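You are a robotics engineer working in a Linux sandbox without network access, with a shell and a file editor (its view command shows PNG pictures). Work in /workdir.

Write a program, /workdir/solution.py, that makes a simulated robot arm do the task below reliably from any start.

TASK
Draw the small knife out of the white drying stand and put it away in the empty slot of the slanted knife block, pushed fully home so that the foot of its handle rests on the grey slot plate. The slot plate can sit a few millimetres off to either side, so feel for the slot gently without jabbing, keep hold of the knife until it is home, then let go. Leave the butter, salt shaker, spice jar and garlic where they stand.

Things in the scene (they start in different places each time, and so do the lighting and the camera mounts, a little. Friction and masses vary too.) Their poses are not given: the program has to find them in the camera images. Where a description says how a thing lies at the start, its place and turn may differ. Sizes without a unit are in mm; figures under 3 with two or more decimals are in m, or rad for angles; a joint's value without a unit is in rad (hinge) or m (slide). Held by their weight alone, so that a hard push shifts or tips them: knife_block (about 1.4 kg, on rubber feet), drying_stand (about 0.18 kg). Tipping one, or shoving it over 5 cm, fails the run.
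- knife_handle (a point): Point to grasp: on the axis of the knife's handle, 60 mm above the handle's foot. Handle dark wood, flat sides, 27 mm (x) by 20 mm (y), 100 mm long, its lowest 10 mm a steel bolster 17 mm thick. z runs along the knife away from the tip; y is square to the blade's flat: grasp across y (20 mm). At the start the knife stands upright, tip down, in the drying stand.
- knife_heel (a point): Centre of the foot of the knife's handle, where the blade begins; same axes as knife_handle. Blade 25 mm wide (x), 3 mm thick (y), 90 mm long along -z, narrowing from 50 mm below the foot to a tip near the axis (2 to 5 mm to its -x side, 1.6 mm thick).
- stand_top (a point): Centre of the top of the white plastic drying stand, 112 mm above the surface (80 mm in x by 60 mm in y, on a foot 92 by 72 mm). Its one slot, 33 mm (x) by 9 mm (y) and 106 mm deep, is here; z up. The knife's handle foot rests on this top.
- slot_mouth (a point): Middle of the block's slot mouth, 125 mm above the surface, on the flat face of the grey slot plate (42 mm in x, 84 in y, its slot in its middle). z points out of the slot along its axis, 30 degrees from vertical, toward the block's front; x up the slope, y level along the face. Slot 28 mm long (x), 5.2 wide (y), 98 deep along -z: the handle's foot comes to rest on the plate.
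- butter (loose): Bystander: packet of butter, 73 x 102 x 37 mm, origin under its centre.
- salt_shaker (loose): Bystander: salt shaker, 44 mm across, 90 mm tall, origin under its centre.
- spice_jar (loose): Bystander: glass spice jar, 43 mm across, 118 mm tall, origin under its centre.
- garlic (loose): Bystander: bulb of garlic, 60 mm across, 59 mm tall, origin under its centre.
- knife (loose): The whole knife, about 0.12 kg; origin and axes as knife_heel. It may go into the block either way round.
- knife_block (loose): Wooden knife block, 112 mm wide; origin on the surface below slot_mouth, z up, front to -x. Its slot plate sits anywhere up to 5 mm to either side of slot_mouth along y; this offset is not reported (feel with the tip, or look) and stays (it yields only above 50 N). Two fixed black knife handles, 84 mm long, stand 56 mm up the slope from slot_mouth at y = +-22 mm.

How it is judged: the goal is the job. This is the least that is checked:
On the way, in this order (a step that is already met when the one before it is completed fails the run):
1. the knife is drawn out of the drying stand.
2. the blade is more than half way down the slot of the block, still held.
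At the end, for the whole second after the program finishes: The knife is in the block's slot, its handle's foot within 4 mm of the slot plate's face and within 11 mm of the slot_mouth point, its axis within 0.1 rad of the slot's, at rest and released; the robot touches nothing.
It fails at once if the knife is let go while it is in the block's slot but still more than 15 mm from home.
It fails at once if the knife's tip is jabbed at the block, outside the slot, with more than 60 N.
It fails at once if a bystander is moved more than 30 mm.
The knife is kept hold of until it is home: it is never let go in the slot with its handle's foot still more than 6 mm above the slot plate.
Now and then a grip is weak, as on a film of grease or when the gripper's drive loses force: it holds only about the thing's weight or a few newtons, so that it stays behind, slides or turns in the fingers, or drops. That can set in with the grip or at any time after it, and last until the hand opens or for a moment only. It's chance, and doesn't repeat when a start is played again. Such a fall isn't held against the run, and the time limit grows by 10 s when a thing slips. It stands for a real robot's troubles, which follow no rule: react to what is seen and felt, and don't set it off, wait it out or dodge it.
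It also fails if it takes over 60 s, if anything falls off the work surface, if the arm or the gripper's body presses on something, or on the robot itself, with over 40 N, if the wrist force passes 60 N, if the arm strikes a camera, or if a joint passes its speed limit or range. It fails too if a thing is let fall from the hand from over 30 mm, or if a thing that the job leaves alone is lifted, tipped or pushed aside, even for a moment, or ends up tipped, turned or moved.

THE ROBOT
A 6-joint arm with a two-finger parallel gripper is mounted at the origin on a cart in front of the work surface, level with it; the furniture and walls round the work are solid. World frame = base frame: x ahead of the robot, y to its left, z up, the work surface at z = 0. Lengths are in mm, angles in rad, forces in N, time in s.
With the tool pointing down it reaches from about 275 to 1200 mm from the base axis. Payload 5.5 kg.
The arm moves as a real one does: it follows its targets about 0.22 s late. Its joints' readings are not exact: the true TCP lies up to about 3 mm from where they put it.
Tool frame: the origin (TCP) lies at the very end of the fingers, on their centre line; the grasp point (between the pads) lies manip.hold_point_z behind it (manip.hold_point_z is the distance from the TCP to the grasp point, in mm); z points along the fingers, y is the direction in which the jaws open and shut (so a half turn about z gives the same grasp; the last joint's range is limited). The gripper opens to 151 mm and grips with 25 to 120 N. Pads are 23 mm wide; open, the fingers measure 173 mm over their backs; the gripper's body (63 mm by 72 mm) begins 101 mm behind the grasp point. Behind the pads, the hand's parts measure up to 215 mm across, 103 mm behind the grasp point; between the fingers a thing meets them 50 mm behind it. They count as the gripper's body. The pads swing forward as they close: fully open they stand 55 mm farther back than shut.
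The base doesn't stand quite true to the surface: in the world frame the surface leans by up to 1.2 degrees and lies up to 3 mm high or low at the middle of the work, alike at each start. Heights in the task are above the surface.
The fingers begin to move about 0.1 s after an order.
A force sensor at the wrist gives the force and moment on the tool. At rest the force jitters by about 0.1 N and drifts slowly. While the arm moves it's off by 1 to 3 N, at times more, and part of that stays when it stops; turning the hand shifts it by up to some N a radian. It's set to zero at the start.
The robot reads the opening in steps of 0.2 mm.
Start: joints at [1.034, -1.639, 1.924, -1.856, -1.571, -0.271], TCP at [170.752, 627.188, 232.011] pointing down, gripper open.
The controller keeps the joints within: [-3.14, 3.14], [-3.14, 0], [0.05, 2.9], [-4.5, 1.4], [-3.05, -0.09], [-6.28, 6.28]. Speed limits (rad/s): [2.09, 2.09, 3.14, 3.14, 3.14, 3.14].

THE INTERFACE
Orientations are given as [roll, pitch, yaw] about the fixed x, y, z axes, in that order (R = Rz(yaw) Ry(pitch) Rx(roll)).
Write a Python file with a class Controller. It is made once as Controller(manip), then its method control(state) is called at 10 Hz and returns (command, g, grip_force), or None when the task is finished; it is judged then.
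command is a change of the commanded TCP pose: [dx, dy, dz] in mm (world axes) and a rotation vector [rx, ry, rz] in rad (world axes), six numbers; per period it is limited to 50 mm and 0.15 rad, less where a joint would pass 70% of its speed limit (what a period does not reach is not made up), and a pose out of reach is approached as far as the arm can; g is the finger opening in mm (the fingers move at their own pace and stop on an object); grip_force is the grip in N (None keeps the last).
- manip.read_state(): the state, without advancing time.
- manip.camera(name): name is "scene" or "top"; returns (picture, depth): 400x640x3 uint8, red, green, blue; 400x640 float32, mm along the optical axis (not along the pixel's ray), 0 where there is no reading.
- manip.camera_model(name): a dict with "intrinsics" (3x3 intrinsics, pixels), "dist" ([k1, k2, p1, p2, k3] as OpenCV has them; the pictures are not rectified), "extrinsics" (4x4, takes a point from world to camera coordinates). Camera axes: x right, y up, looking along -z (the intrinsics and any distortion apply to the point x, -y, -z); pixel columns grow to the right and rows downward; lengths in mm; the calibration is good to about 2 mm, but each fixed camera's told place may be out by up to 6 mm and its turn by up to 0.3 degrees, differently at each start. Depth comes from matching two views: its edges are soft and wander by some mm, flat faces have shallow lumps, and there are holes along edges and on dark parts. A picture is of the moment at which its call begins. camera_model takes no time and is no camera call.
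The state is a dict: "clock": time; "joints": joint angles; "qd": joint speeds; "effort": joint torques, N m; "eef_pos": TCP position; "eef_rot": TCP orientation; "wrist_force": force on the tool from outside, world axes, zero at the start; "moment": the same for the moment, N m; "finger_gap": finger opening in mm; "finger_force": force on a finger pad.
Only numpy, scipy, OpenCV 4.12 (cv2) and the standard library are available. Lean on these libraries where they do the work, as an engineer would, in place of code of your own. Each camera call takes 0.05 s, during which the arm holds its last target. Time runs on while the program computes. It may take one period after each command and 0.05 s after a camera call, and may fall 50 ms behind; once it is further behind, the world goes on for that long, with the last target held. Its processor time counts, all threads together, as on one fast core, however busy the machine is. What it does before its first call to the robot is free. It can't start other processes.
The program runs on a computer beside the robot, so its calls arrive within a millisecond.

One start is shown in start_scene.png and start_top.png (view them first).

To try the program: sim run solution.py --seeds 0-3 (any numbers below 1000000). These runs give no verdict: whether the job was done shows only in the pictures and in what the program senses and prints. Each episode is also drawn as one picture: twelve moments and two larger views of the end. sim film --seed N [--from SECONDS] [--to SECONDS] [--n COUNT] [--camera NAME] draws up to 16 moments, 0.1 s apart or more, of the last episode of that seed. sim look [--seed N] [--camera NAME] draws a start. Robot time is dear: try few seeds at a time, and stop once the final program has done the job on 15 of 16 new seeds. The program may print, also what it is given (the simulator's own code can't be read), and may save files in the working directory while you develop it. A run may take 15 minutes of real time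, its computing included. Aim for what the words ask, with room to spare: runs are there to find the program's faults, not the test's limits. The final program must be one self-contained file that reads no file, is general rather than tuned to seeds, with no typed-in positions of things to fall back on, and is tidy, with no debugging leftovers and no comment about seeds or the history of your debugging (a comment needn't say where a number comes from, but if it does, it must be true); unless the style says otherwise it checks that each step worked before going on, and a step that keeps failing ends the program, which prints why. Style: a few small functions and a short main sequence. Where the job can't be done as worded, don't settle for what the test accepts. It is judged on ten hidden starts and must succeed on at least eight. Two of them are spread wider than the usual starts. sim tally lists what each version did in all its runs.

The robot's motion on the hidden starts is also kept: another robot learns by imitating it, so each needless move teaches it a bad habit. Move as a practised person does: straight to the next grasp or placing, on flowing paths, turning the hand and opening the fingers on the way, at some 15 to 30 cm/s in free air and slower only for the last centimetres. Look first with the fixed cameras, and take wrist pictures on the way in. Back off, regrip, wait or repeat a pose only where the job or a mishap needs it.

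View /workdir/start_scene.png

View /workdir/start_top.png

```bash
cd /workdir; ls -la; sim --help; sim run --help; sim film --help; sim look --help; nproc; python3 -c "import cv2,scipy,numpy;print(cv2.__version__,scipy.__version__,numpy.__version__)"; python3 -c "import matplotlib"
```

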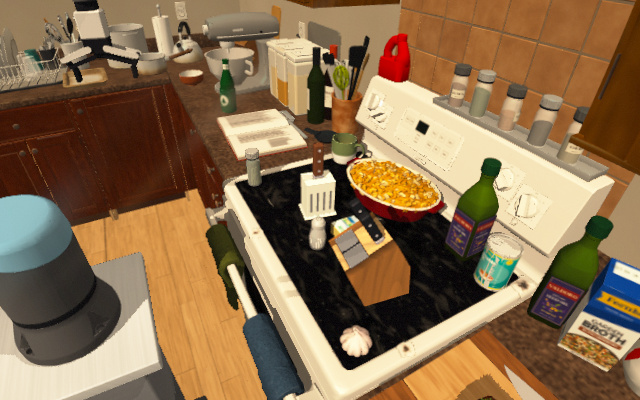

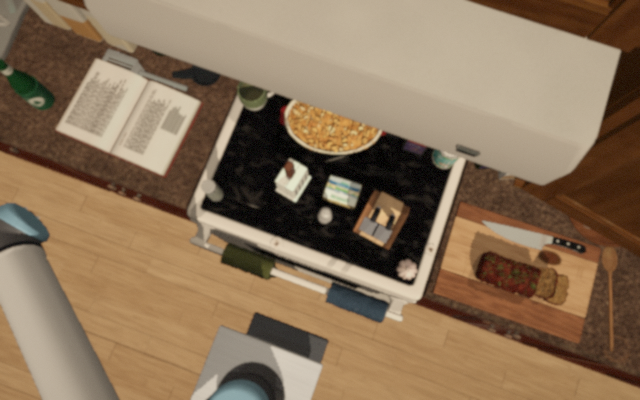

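```text
total 804
drwxr-xr-x  3 agent agent   4096 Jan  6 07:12 .
drwxr-xr-x 23 root  root    4096 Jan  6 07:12 ..
drwxr-xr-x  2 agent agent   4096 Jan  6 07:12 pics
-rw-r--r--  1 agent agent 431165 Jan  1  1970 start_scene.png
-rw-r--r--  1 agent agent 375261 Jan  1  1970 start_top.png
usage: sim [-h] {run,look,film,tally} ...

positional arguments:
  {run,look,film,tally}

options:
  -h, --help            show this help message and exit
usage: sim run [-h] [--seeds SEEDS] [--film] program

positional arguments:
  program

options:
  -h, --help     show this help message and exit
  --seeds SEEDS
  --film
usage: sim film [-h] [--seed SEED] [--from START] [--to STOP] [--n N]
                [--camera CAMERA]

options:
  -h, --help       show this help message and exit
  --seed SEED
  --from START
  --to STOP
  --n N
  --camera CAMERA
usage: sim look [-h] [--seed SEED] [--camera CAMERA]

options:
  -h, --help       show this help message and exit
  --seed SEED
  --camera CAMERA
4
4.12.0 1.16.1 2.3.5
Traceback (most recent call last):
  File "<string>", line 1, in <module>
    import matplotlib
ModuleNotFoundError: No module named 'matplotlib'
```

```bash
cd /workdir; mkdir -p data; cat > cap.py <<'E'
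import numpy as np, pickle, glob, time, os
class Controller:
    def __init__(s, m): s.m=m
    def control(s, st):
        m=s.m
        d={'state':st,'hz':m.hold_point_z}
        for c in ('scene','top'):
            d[c]=[m.camera(c) for _ in range(4)]
            d[c+'_m']=m.camera_model(c)
        n=len(glob.glob('/workdir/data/*.pkl'))
        pickle.dump(d,open('/workdir/data/%d_%d.pkl'%(time.time()*1000,os.getpid()),'wb'))
        print(st,m.hold_point_z,d['scene_m'],d['top_m'],[a for a in dir(m) if a[0]!='_'])
        return None
E
time sim run cap.py --seeds 0-1; ls data pics
```

```text
seed 0: ran (1.7 s)
  peaks (forces smoothed over 0.04 s; joint_speed as a share of its limit): {'wrist_N': 0.03, 'joint_speed': 0.0}
  printed:
    {'clock': 0.0, 'joints': array([ 1.03399286, -1.63870368,  1.92421359, -1.85629736, -1.57080096,
           -0.27101884]), 'qd': array([ 1.19118744e-04, -1.74882890e-04, -5.86210797e-04, -5.25207569e-04,
           -7.39513201e-04, -1.49693416e-05]), 'effort': array([ 3.32712609e-01, -4.02590037e+01, -4.71706992e+01, -4.53408916e+00,
            4.47236612e-03,  2.94323858e-03]), 'eef_pos': array([170.75258351, 627.17875577, 232.00378157]), 'eef_rot': array([3.14159056e+00, 9.79607179e-06, 1.30501170e+00]), 'wrist_force': array([0., 0., 0.]), 'moment': array([-6.73817462e-05, -9.48082696e-04,  5.73505083e-04]), 'finger_force': 0.0, 'finger_gap': 150.72} 18.0 {'intrinsics': array([[354.5383934 ,   0.        , 319.22382101],
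           [  0.        , 354.5383934 , 194.23401466],
           [  0.        ,   0.        ,   1.        ]]), 'dist': array([-0.05611823,  0.        ,  0.        ,  0.        ,  0.        ]), 'extrinsics': array([[ 8.59099685e-01, -5.11366919e-01, -2.12510025e-02,
            -4.86581066e+02],
           [ 3.17719510e-01,  5.00298358e-01,  8.05453826e-01,
            -2.74007856e+02],
           [-4.01250600e-01, -6.98716987e-01,  5.92277408e-01,
            -6.85865749e+02],
           [ 0.00000000e+00,  0.00000000e+00,  0.00000000e+00,
             1.00000000e+00]])} {'intrinsics': array([[501.31805405,   0.        , 326.30628672],
           [  0.        , 501.31805405, 198.30580652],
           [  0.        ,   0.        ,   1.        ]]), 'dist': array([0.02235092, 0.        , 0.        , 0.        , 0.        ]), 'extrinsics': array([[ 3.16392053e-01, -9.48624603e-01,  2.72613830e-03,
            -1.66296503e+02],
           [ 9.26486837e-01,  3.09623225e-01,  2.13905587e-01,
            -5.81910464e+02],
           [-2.03760179e-01, -6.51522967e-02,  9.76850535e-01,
            -1.38755270e+03],
           [ 0.00000000e+00,  0.00000000e+00,  0.00000000e+00,
             1.00000000e+00]])} ['Unreachable', 'camera', 'camera_model', 'hold_point_z', 'read_state']
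seed 1: ran (1.7 s)
  peaks (forces smoothed over 0.04 s; joint_speed as a share of its limit): {'wrist_N': 0.03, 'joint_speed': 0.0}
  printed:
    {'clock': 0.0, 'joints': array([ 1.03400158, -1.63869568,  1.92420142, -1.85630605, -1.5707985 ,
           -0.27099576]), 'qd': array([-0.00053872,  0.00028885, -0.00044591, -0.00016888,  0.00109105,
            0.00081507]), 'effort': array([ 3.34260761e-01, -4.02683653e+01, -4.71671658e+01, -4.53302894e+00,
            1.23614038e-02,  6.73578739e-03]), 'eef_pos': array([170.75173677, 627.18994609, 232.00794291]), 'eef_rot': array([ 3.14158950e+00, -3.25221398e-06,  1.30499734e+00]), 'wrist_force': array([0., 0., 0.]), 'moment': array([0.01098882, 0.00732546, 0.00414071]), 'finger_force': 0.0, 'finger_gap': 150.72} 18.0 {'intrinsics': array([[354.5383934 ,   0.        , 319.22382101],
           [  0.        , 354.5383934 , 194.23401466],
           [  0.        ,   0.        ,   1.        ]]), 'dist': array([-0.05611823,  0.        ,  0.        ,  0.        ,  0.        ]), 'extrinsics': array([[ 8.57090686e-01, -5.15156215e-01,  3.10326203e-03,
            -5.07757910e+02],
           [ 3.01574949e-01,  5.06610643e-01,  8.07711710e-01,
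            -2.84383083e+02],
           [-4.17669853e-01, -6.91346317e-01,  5.89569473e-01,
            -6.58243080e+02],
           [ 0.00000000e+00,  0.00000000e+00,  0.00000000e+00,
             1.00000000e+00]])} {'intrinsics': array([[501.31805405,   0.        , 326.30628672],
           [  0.        , 501.31805405, 198.30580652],
           [  0.        ,   0.        ,   1.        ]]), 'dist': array([0.02235092, 0.        , 0.        , 0.        , 0.        ]), 'extrinsics': array([[-1.87020127e-02, -9.97677483e-01, -6.54971410e-02,
             2.39511772e+01],
           [ 9.83328838e-01, -3.02046714e-02,  1.79309997e-01,
            -5.70690634e+02],
           [-1.80871866e-01, -6.10517697e-02,  9.81609927e-01,
            -1.39767756e+03],
           [ 0.00000000e+00,  0.00000000e+00,  0.00000000e+00,
             1.00000000e+00]])} ['Unreachable', 'camera', 'camera_model', 'hold_point_z', 'read_state']
2 run
data:
1799219598086_879.pkl
1799219598241_877.pkl

pics:

real	0m8.373s
user	0m0.023s
sys	0m0.005s
```

```bash
cd /workdir; i=0; for f in $(ls data/*.pkl); do mv $f data/s$i.p; i=$((i+1)); done; for s in 2 3 4 5 6 7 8 9 10 11; do sim run cap.py --seeds $s >/dev/null; mv data/*.pkl data/s$s.p; done; ls data pics
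cat > v.py <<'E'
import pickle,cv2,numpy as np
for c in('scene','top'):
    ims=[]
    for s in range(12):
        d=pickle.load(open(f'data/s{s}.p','rb')); ims.append(d[c][0][0][...,::-1])
        E=d[c+'_m']['extrinsics']; print(c,s,np.linalg.inv(E)[:3,3].round(), d[c+'_m']['intrinsics'][0,0])
    cv2.imwrite(f'all_{c}.png',np.vstack([np.hstack(ims[i:i+3]) for i in range(0,12,3)]))
E
python3 v.py
```

View /workdir/all_scene.png

View /workdir/all_top.png

```text
data:
s0.p
s1.p
s10.p
s11.p
s2.p
s3.p
s4.p
s5.p
s6.p
s7.p
s8.p
s9.p

pics:
scene 0 [ 246. -573.  619.] 354.5383933983476
scene 1 [ 230. -591.  617.] 354.5383933983476
scene 2 [ 225. -591.  625.] 354.5383933983476
scene 3 [ 235. -580.  629.] 354.5383933983476
scene 4 [ 241. -569.  641.] 354.5383933983476
scene 5 [ 237. -563.  618.] 354.5383933983476
scene 6 [ 247. -563.  642.] 354.5383933983476
scene 7 [ 216. -584.  613.] 354.5383933983476
scene 8 [ 215. -572.  637.] 354.5383933983476
scene 9 [ 226. -559.  617.] 354.5383933983476
scene 10 [ 217. -570.  615.] 354.5383933983476
scene 11 [ 217. -567.  637.] 354.5383933983476
top 0 [ 309.  -79. 1476.] 501.3180540497158
top 1 [ 309.  -68. 1480.] 501.3180540497158
top 2 [ 295.  -86. 1505.] 501.3180540497158
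top 3 [ 310.  -87. 1500.] 501.3180540497158
top 4 [ 311.  -80. 1472.] 501.3180540497158
top 5 [ 285.  -80. 1502.] 501.3180540497158
top 6 [ 293.  -99. 1503.] 501.3180540497158
top 7 [ 310.  -70. 1473.] 501.3180540497158
top 8 [ 284.  -74. 1494.] 501.3180540497158
top 9 [ 283.  -85. 1500.] 501.3180540497158
top 10 [ 298.  -84. 1506.] 501.3180540497158
top 11 [ 286.  -82. 1474.] 501.3180540497158
```

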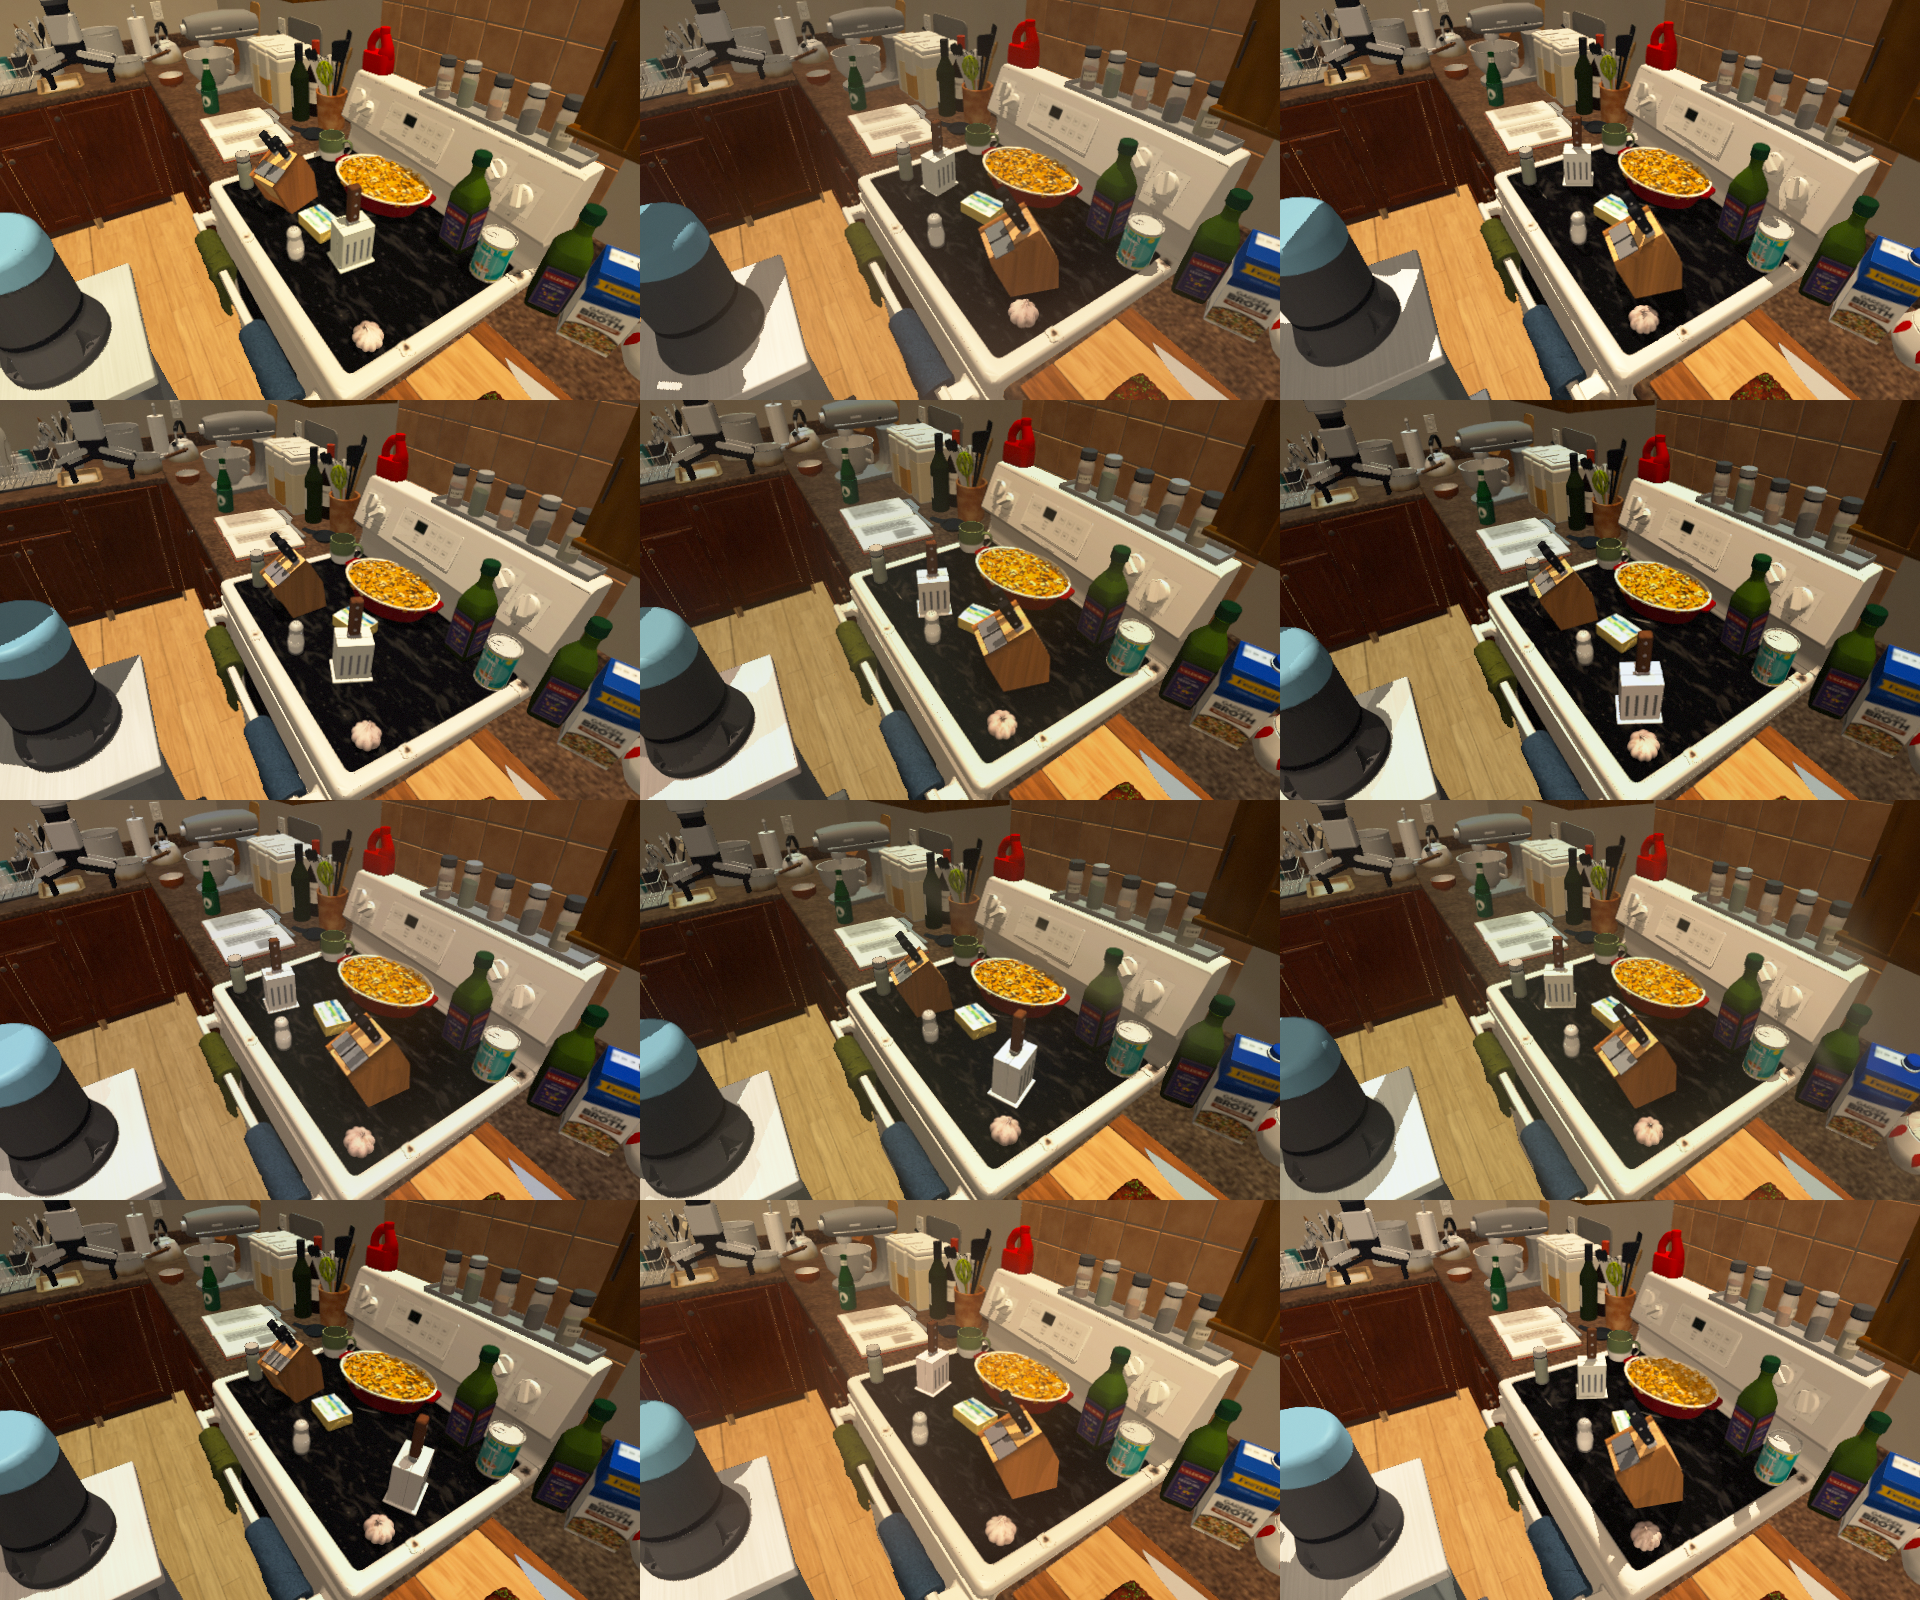

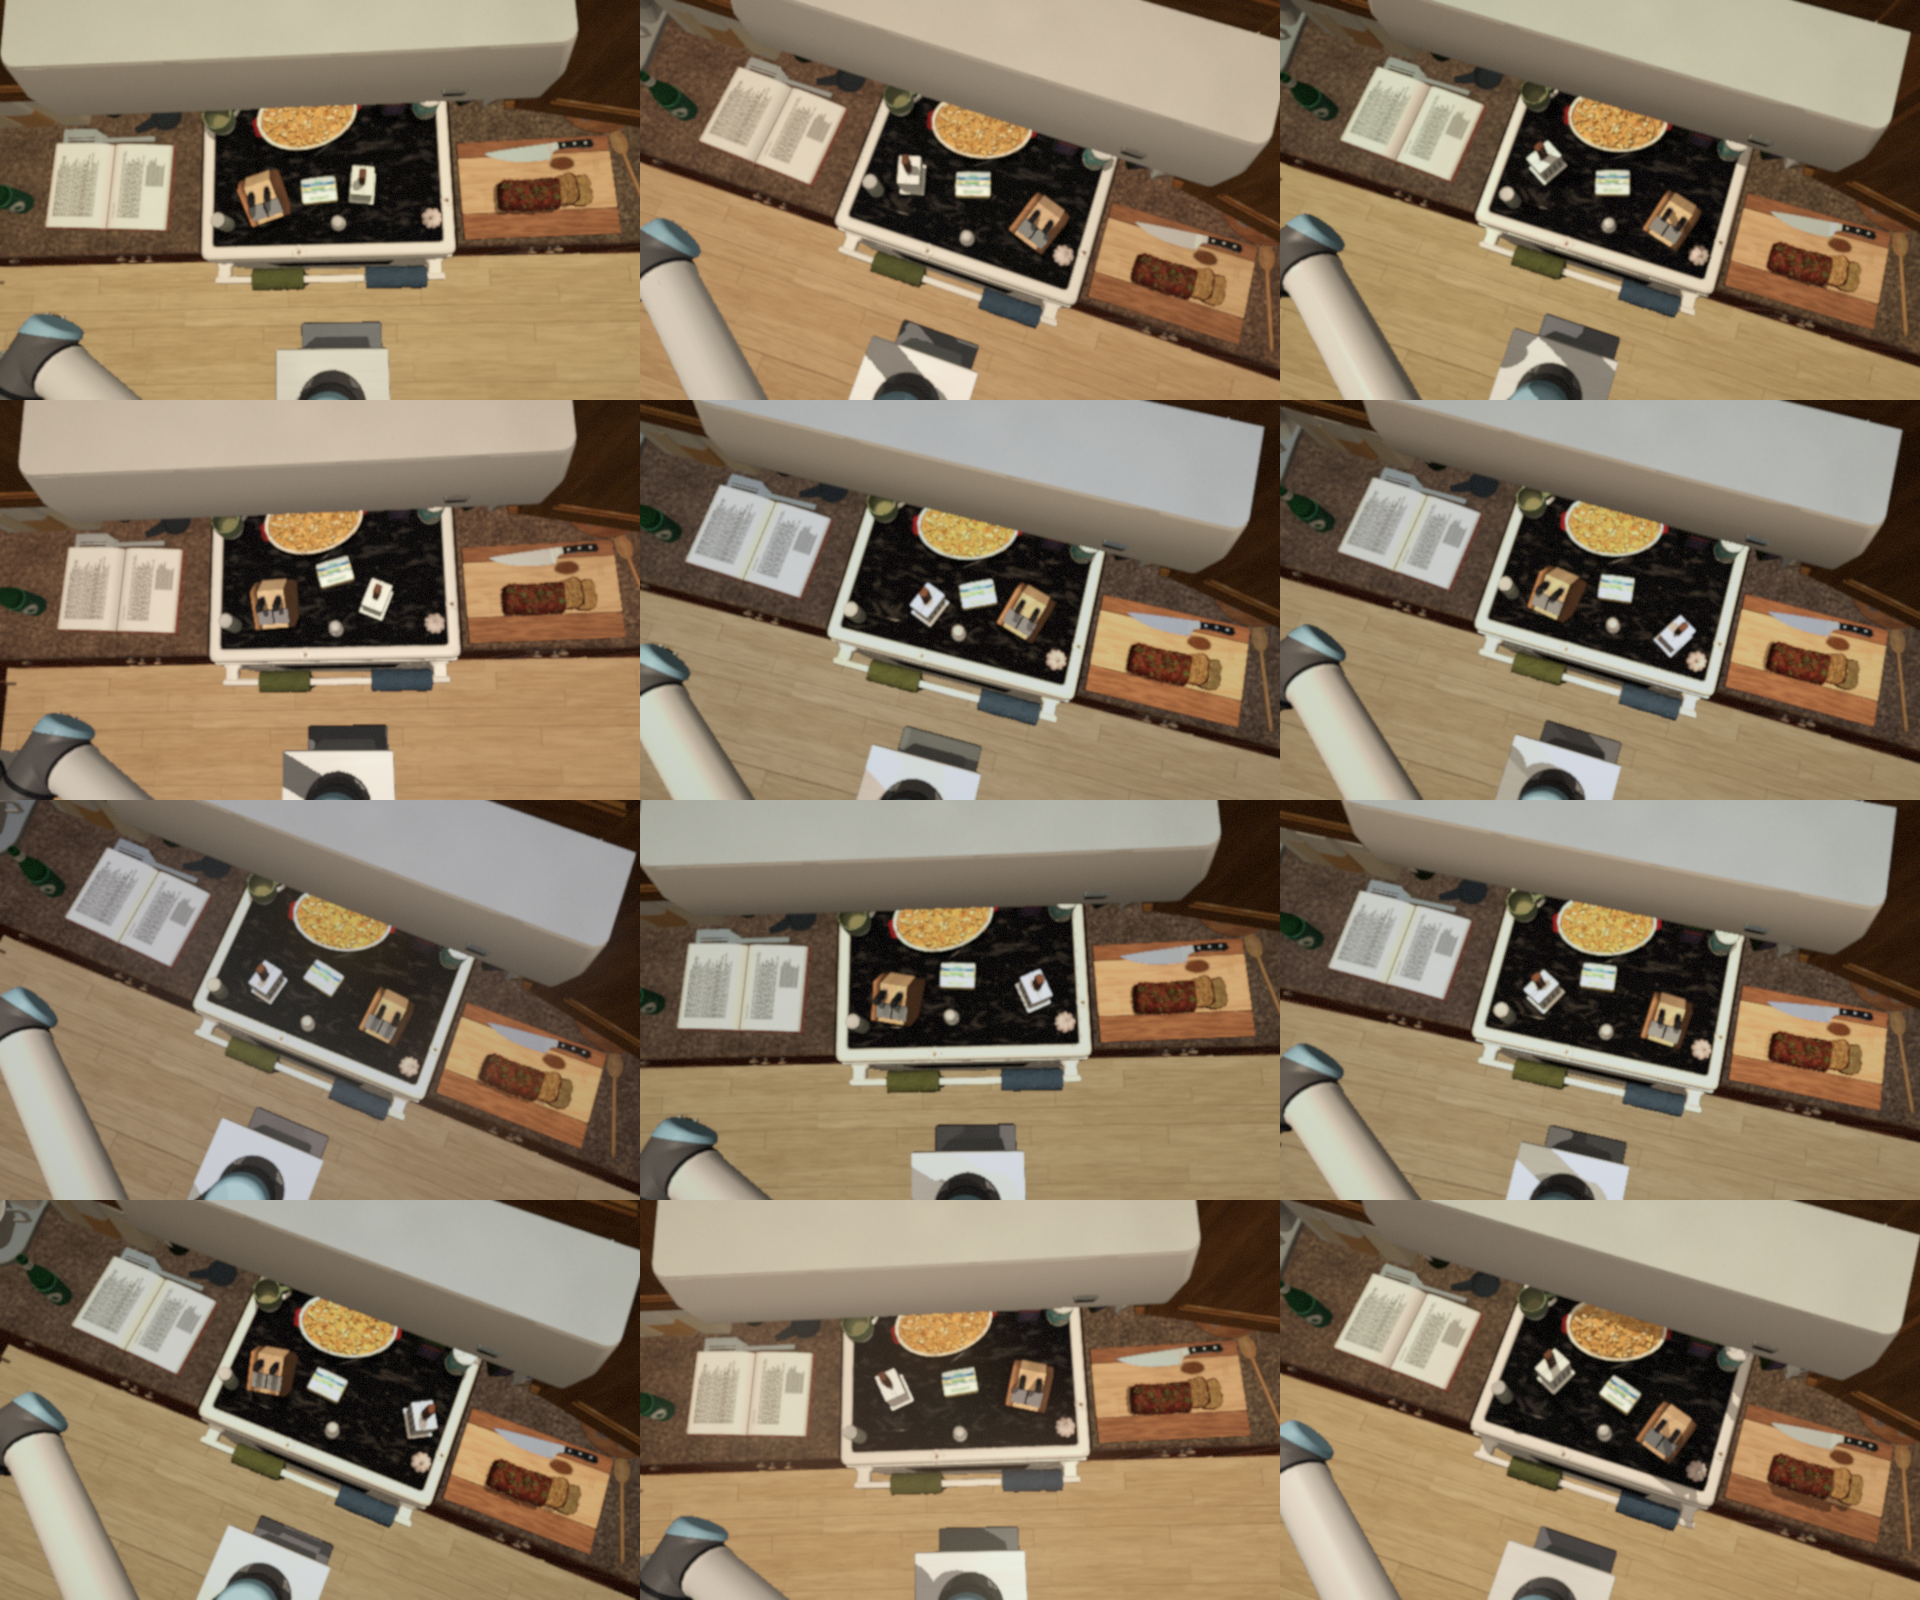

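```bash
cd /workdir; cat > u.py <<'E'
import pickle,cv2,numpy as np
def load(s): return pickle.load(open(f'data/s{s}.p','rb'))
def cloud(dep,m):
    v,u=np.mgrid[:400,:640]
    n=cv2.undistortPoints(np.stack([u,v],-1).reshape(-1,1,2).astype(np.float32),m['intrinsics'],m['dist']).reshape(400,640,2)
    c=np.stack([n[...,0]*dep,-n[...,1]*dep,-dep],-1)
    T=np.linalg.inv(m['extrinsics']); P=c@T[:3,:3].T+T[:3,3]; P[dep==0]=np.nan
    return P
def proj(P,m):
    c=np.atleast_2d(P)@m['extrinsics'][:3,:3].T+m['extrinsics'][:3,3]
    return cv2.projectPoints(c*[1,-1,-1],np.zeros(3),np.zeros(3),m['intrinsics'],m['dist'])[0].reshape(-1,2)
def col(z,lo,hi):
    im=cv2.applyColorMap(np.clip(np.nan_to_num((z-lo)/(hi-lo))*255,0,255).astype(np.uint8),cv2.COLORMAP_TURBO); im[np.isnan(z)]=0; return im
E
cat > v.py <<'E'
from u import *
rows=[]
for s in (0,1):
  d=load(s)
  for c in('scene','top'):
    im,dep=d[c][0]; P=cloud(dep,d[c+'_m'])
    u,v=proj([560,-80,90],d[c+'_m'])[0].astype(int)
    sl=np.s_[v-75:v+75,u-110:u+110]
    rows.append(cv2.resize(np.hstack([im[sl][...,::-1],col(P[sl][...,2],-20,230)]),None,fx=4,fy=4,interpolation=cv2.INTER_NEAREST))
    D=np.array([x[1] for x in d[c]])[(slice(None),)+sl]; ok=(D>0).all(0); print(c,np.median(D.std(0)[ok]),ok.mean(),(D>0).any(0).mean(), np.array([x[0] for x in d[c]]).std(0).mean())
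  cv2.imwrite(f'z{s}.png',np.vstack(rows[-2:]))
E
python3 v.py
```

View /workdir/z0.png

View /workdir/z1.png

```text
scene 1.7174549 0.7279393939393939 0.9886363636363636 0.995115403618915
top 3.1065643 0.686 0.9816363636363636 1.0708635930341202
scene 1.7304822 0.9054848484848484 0.986 0.9087176057292832
top 3.0764468 0.6403939393939394 0.9684848484848485 1.063574284931368
```

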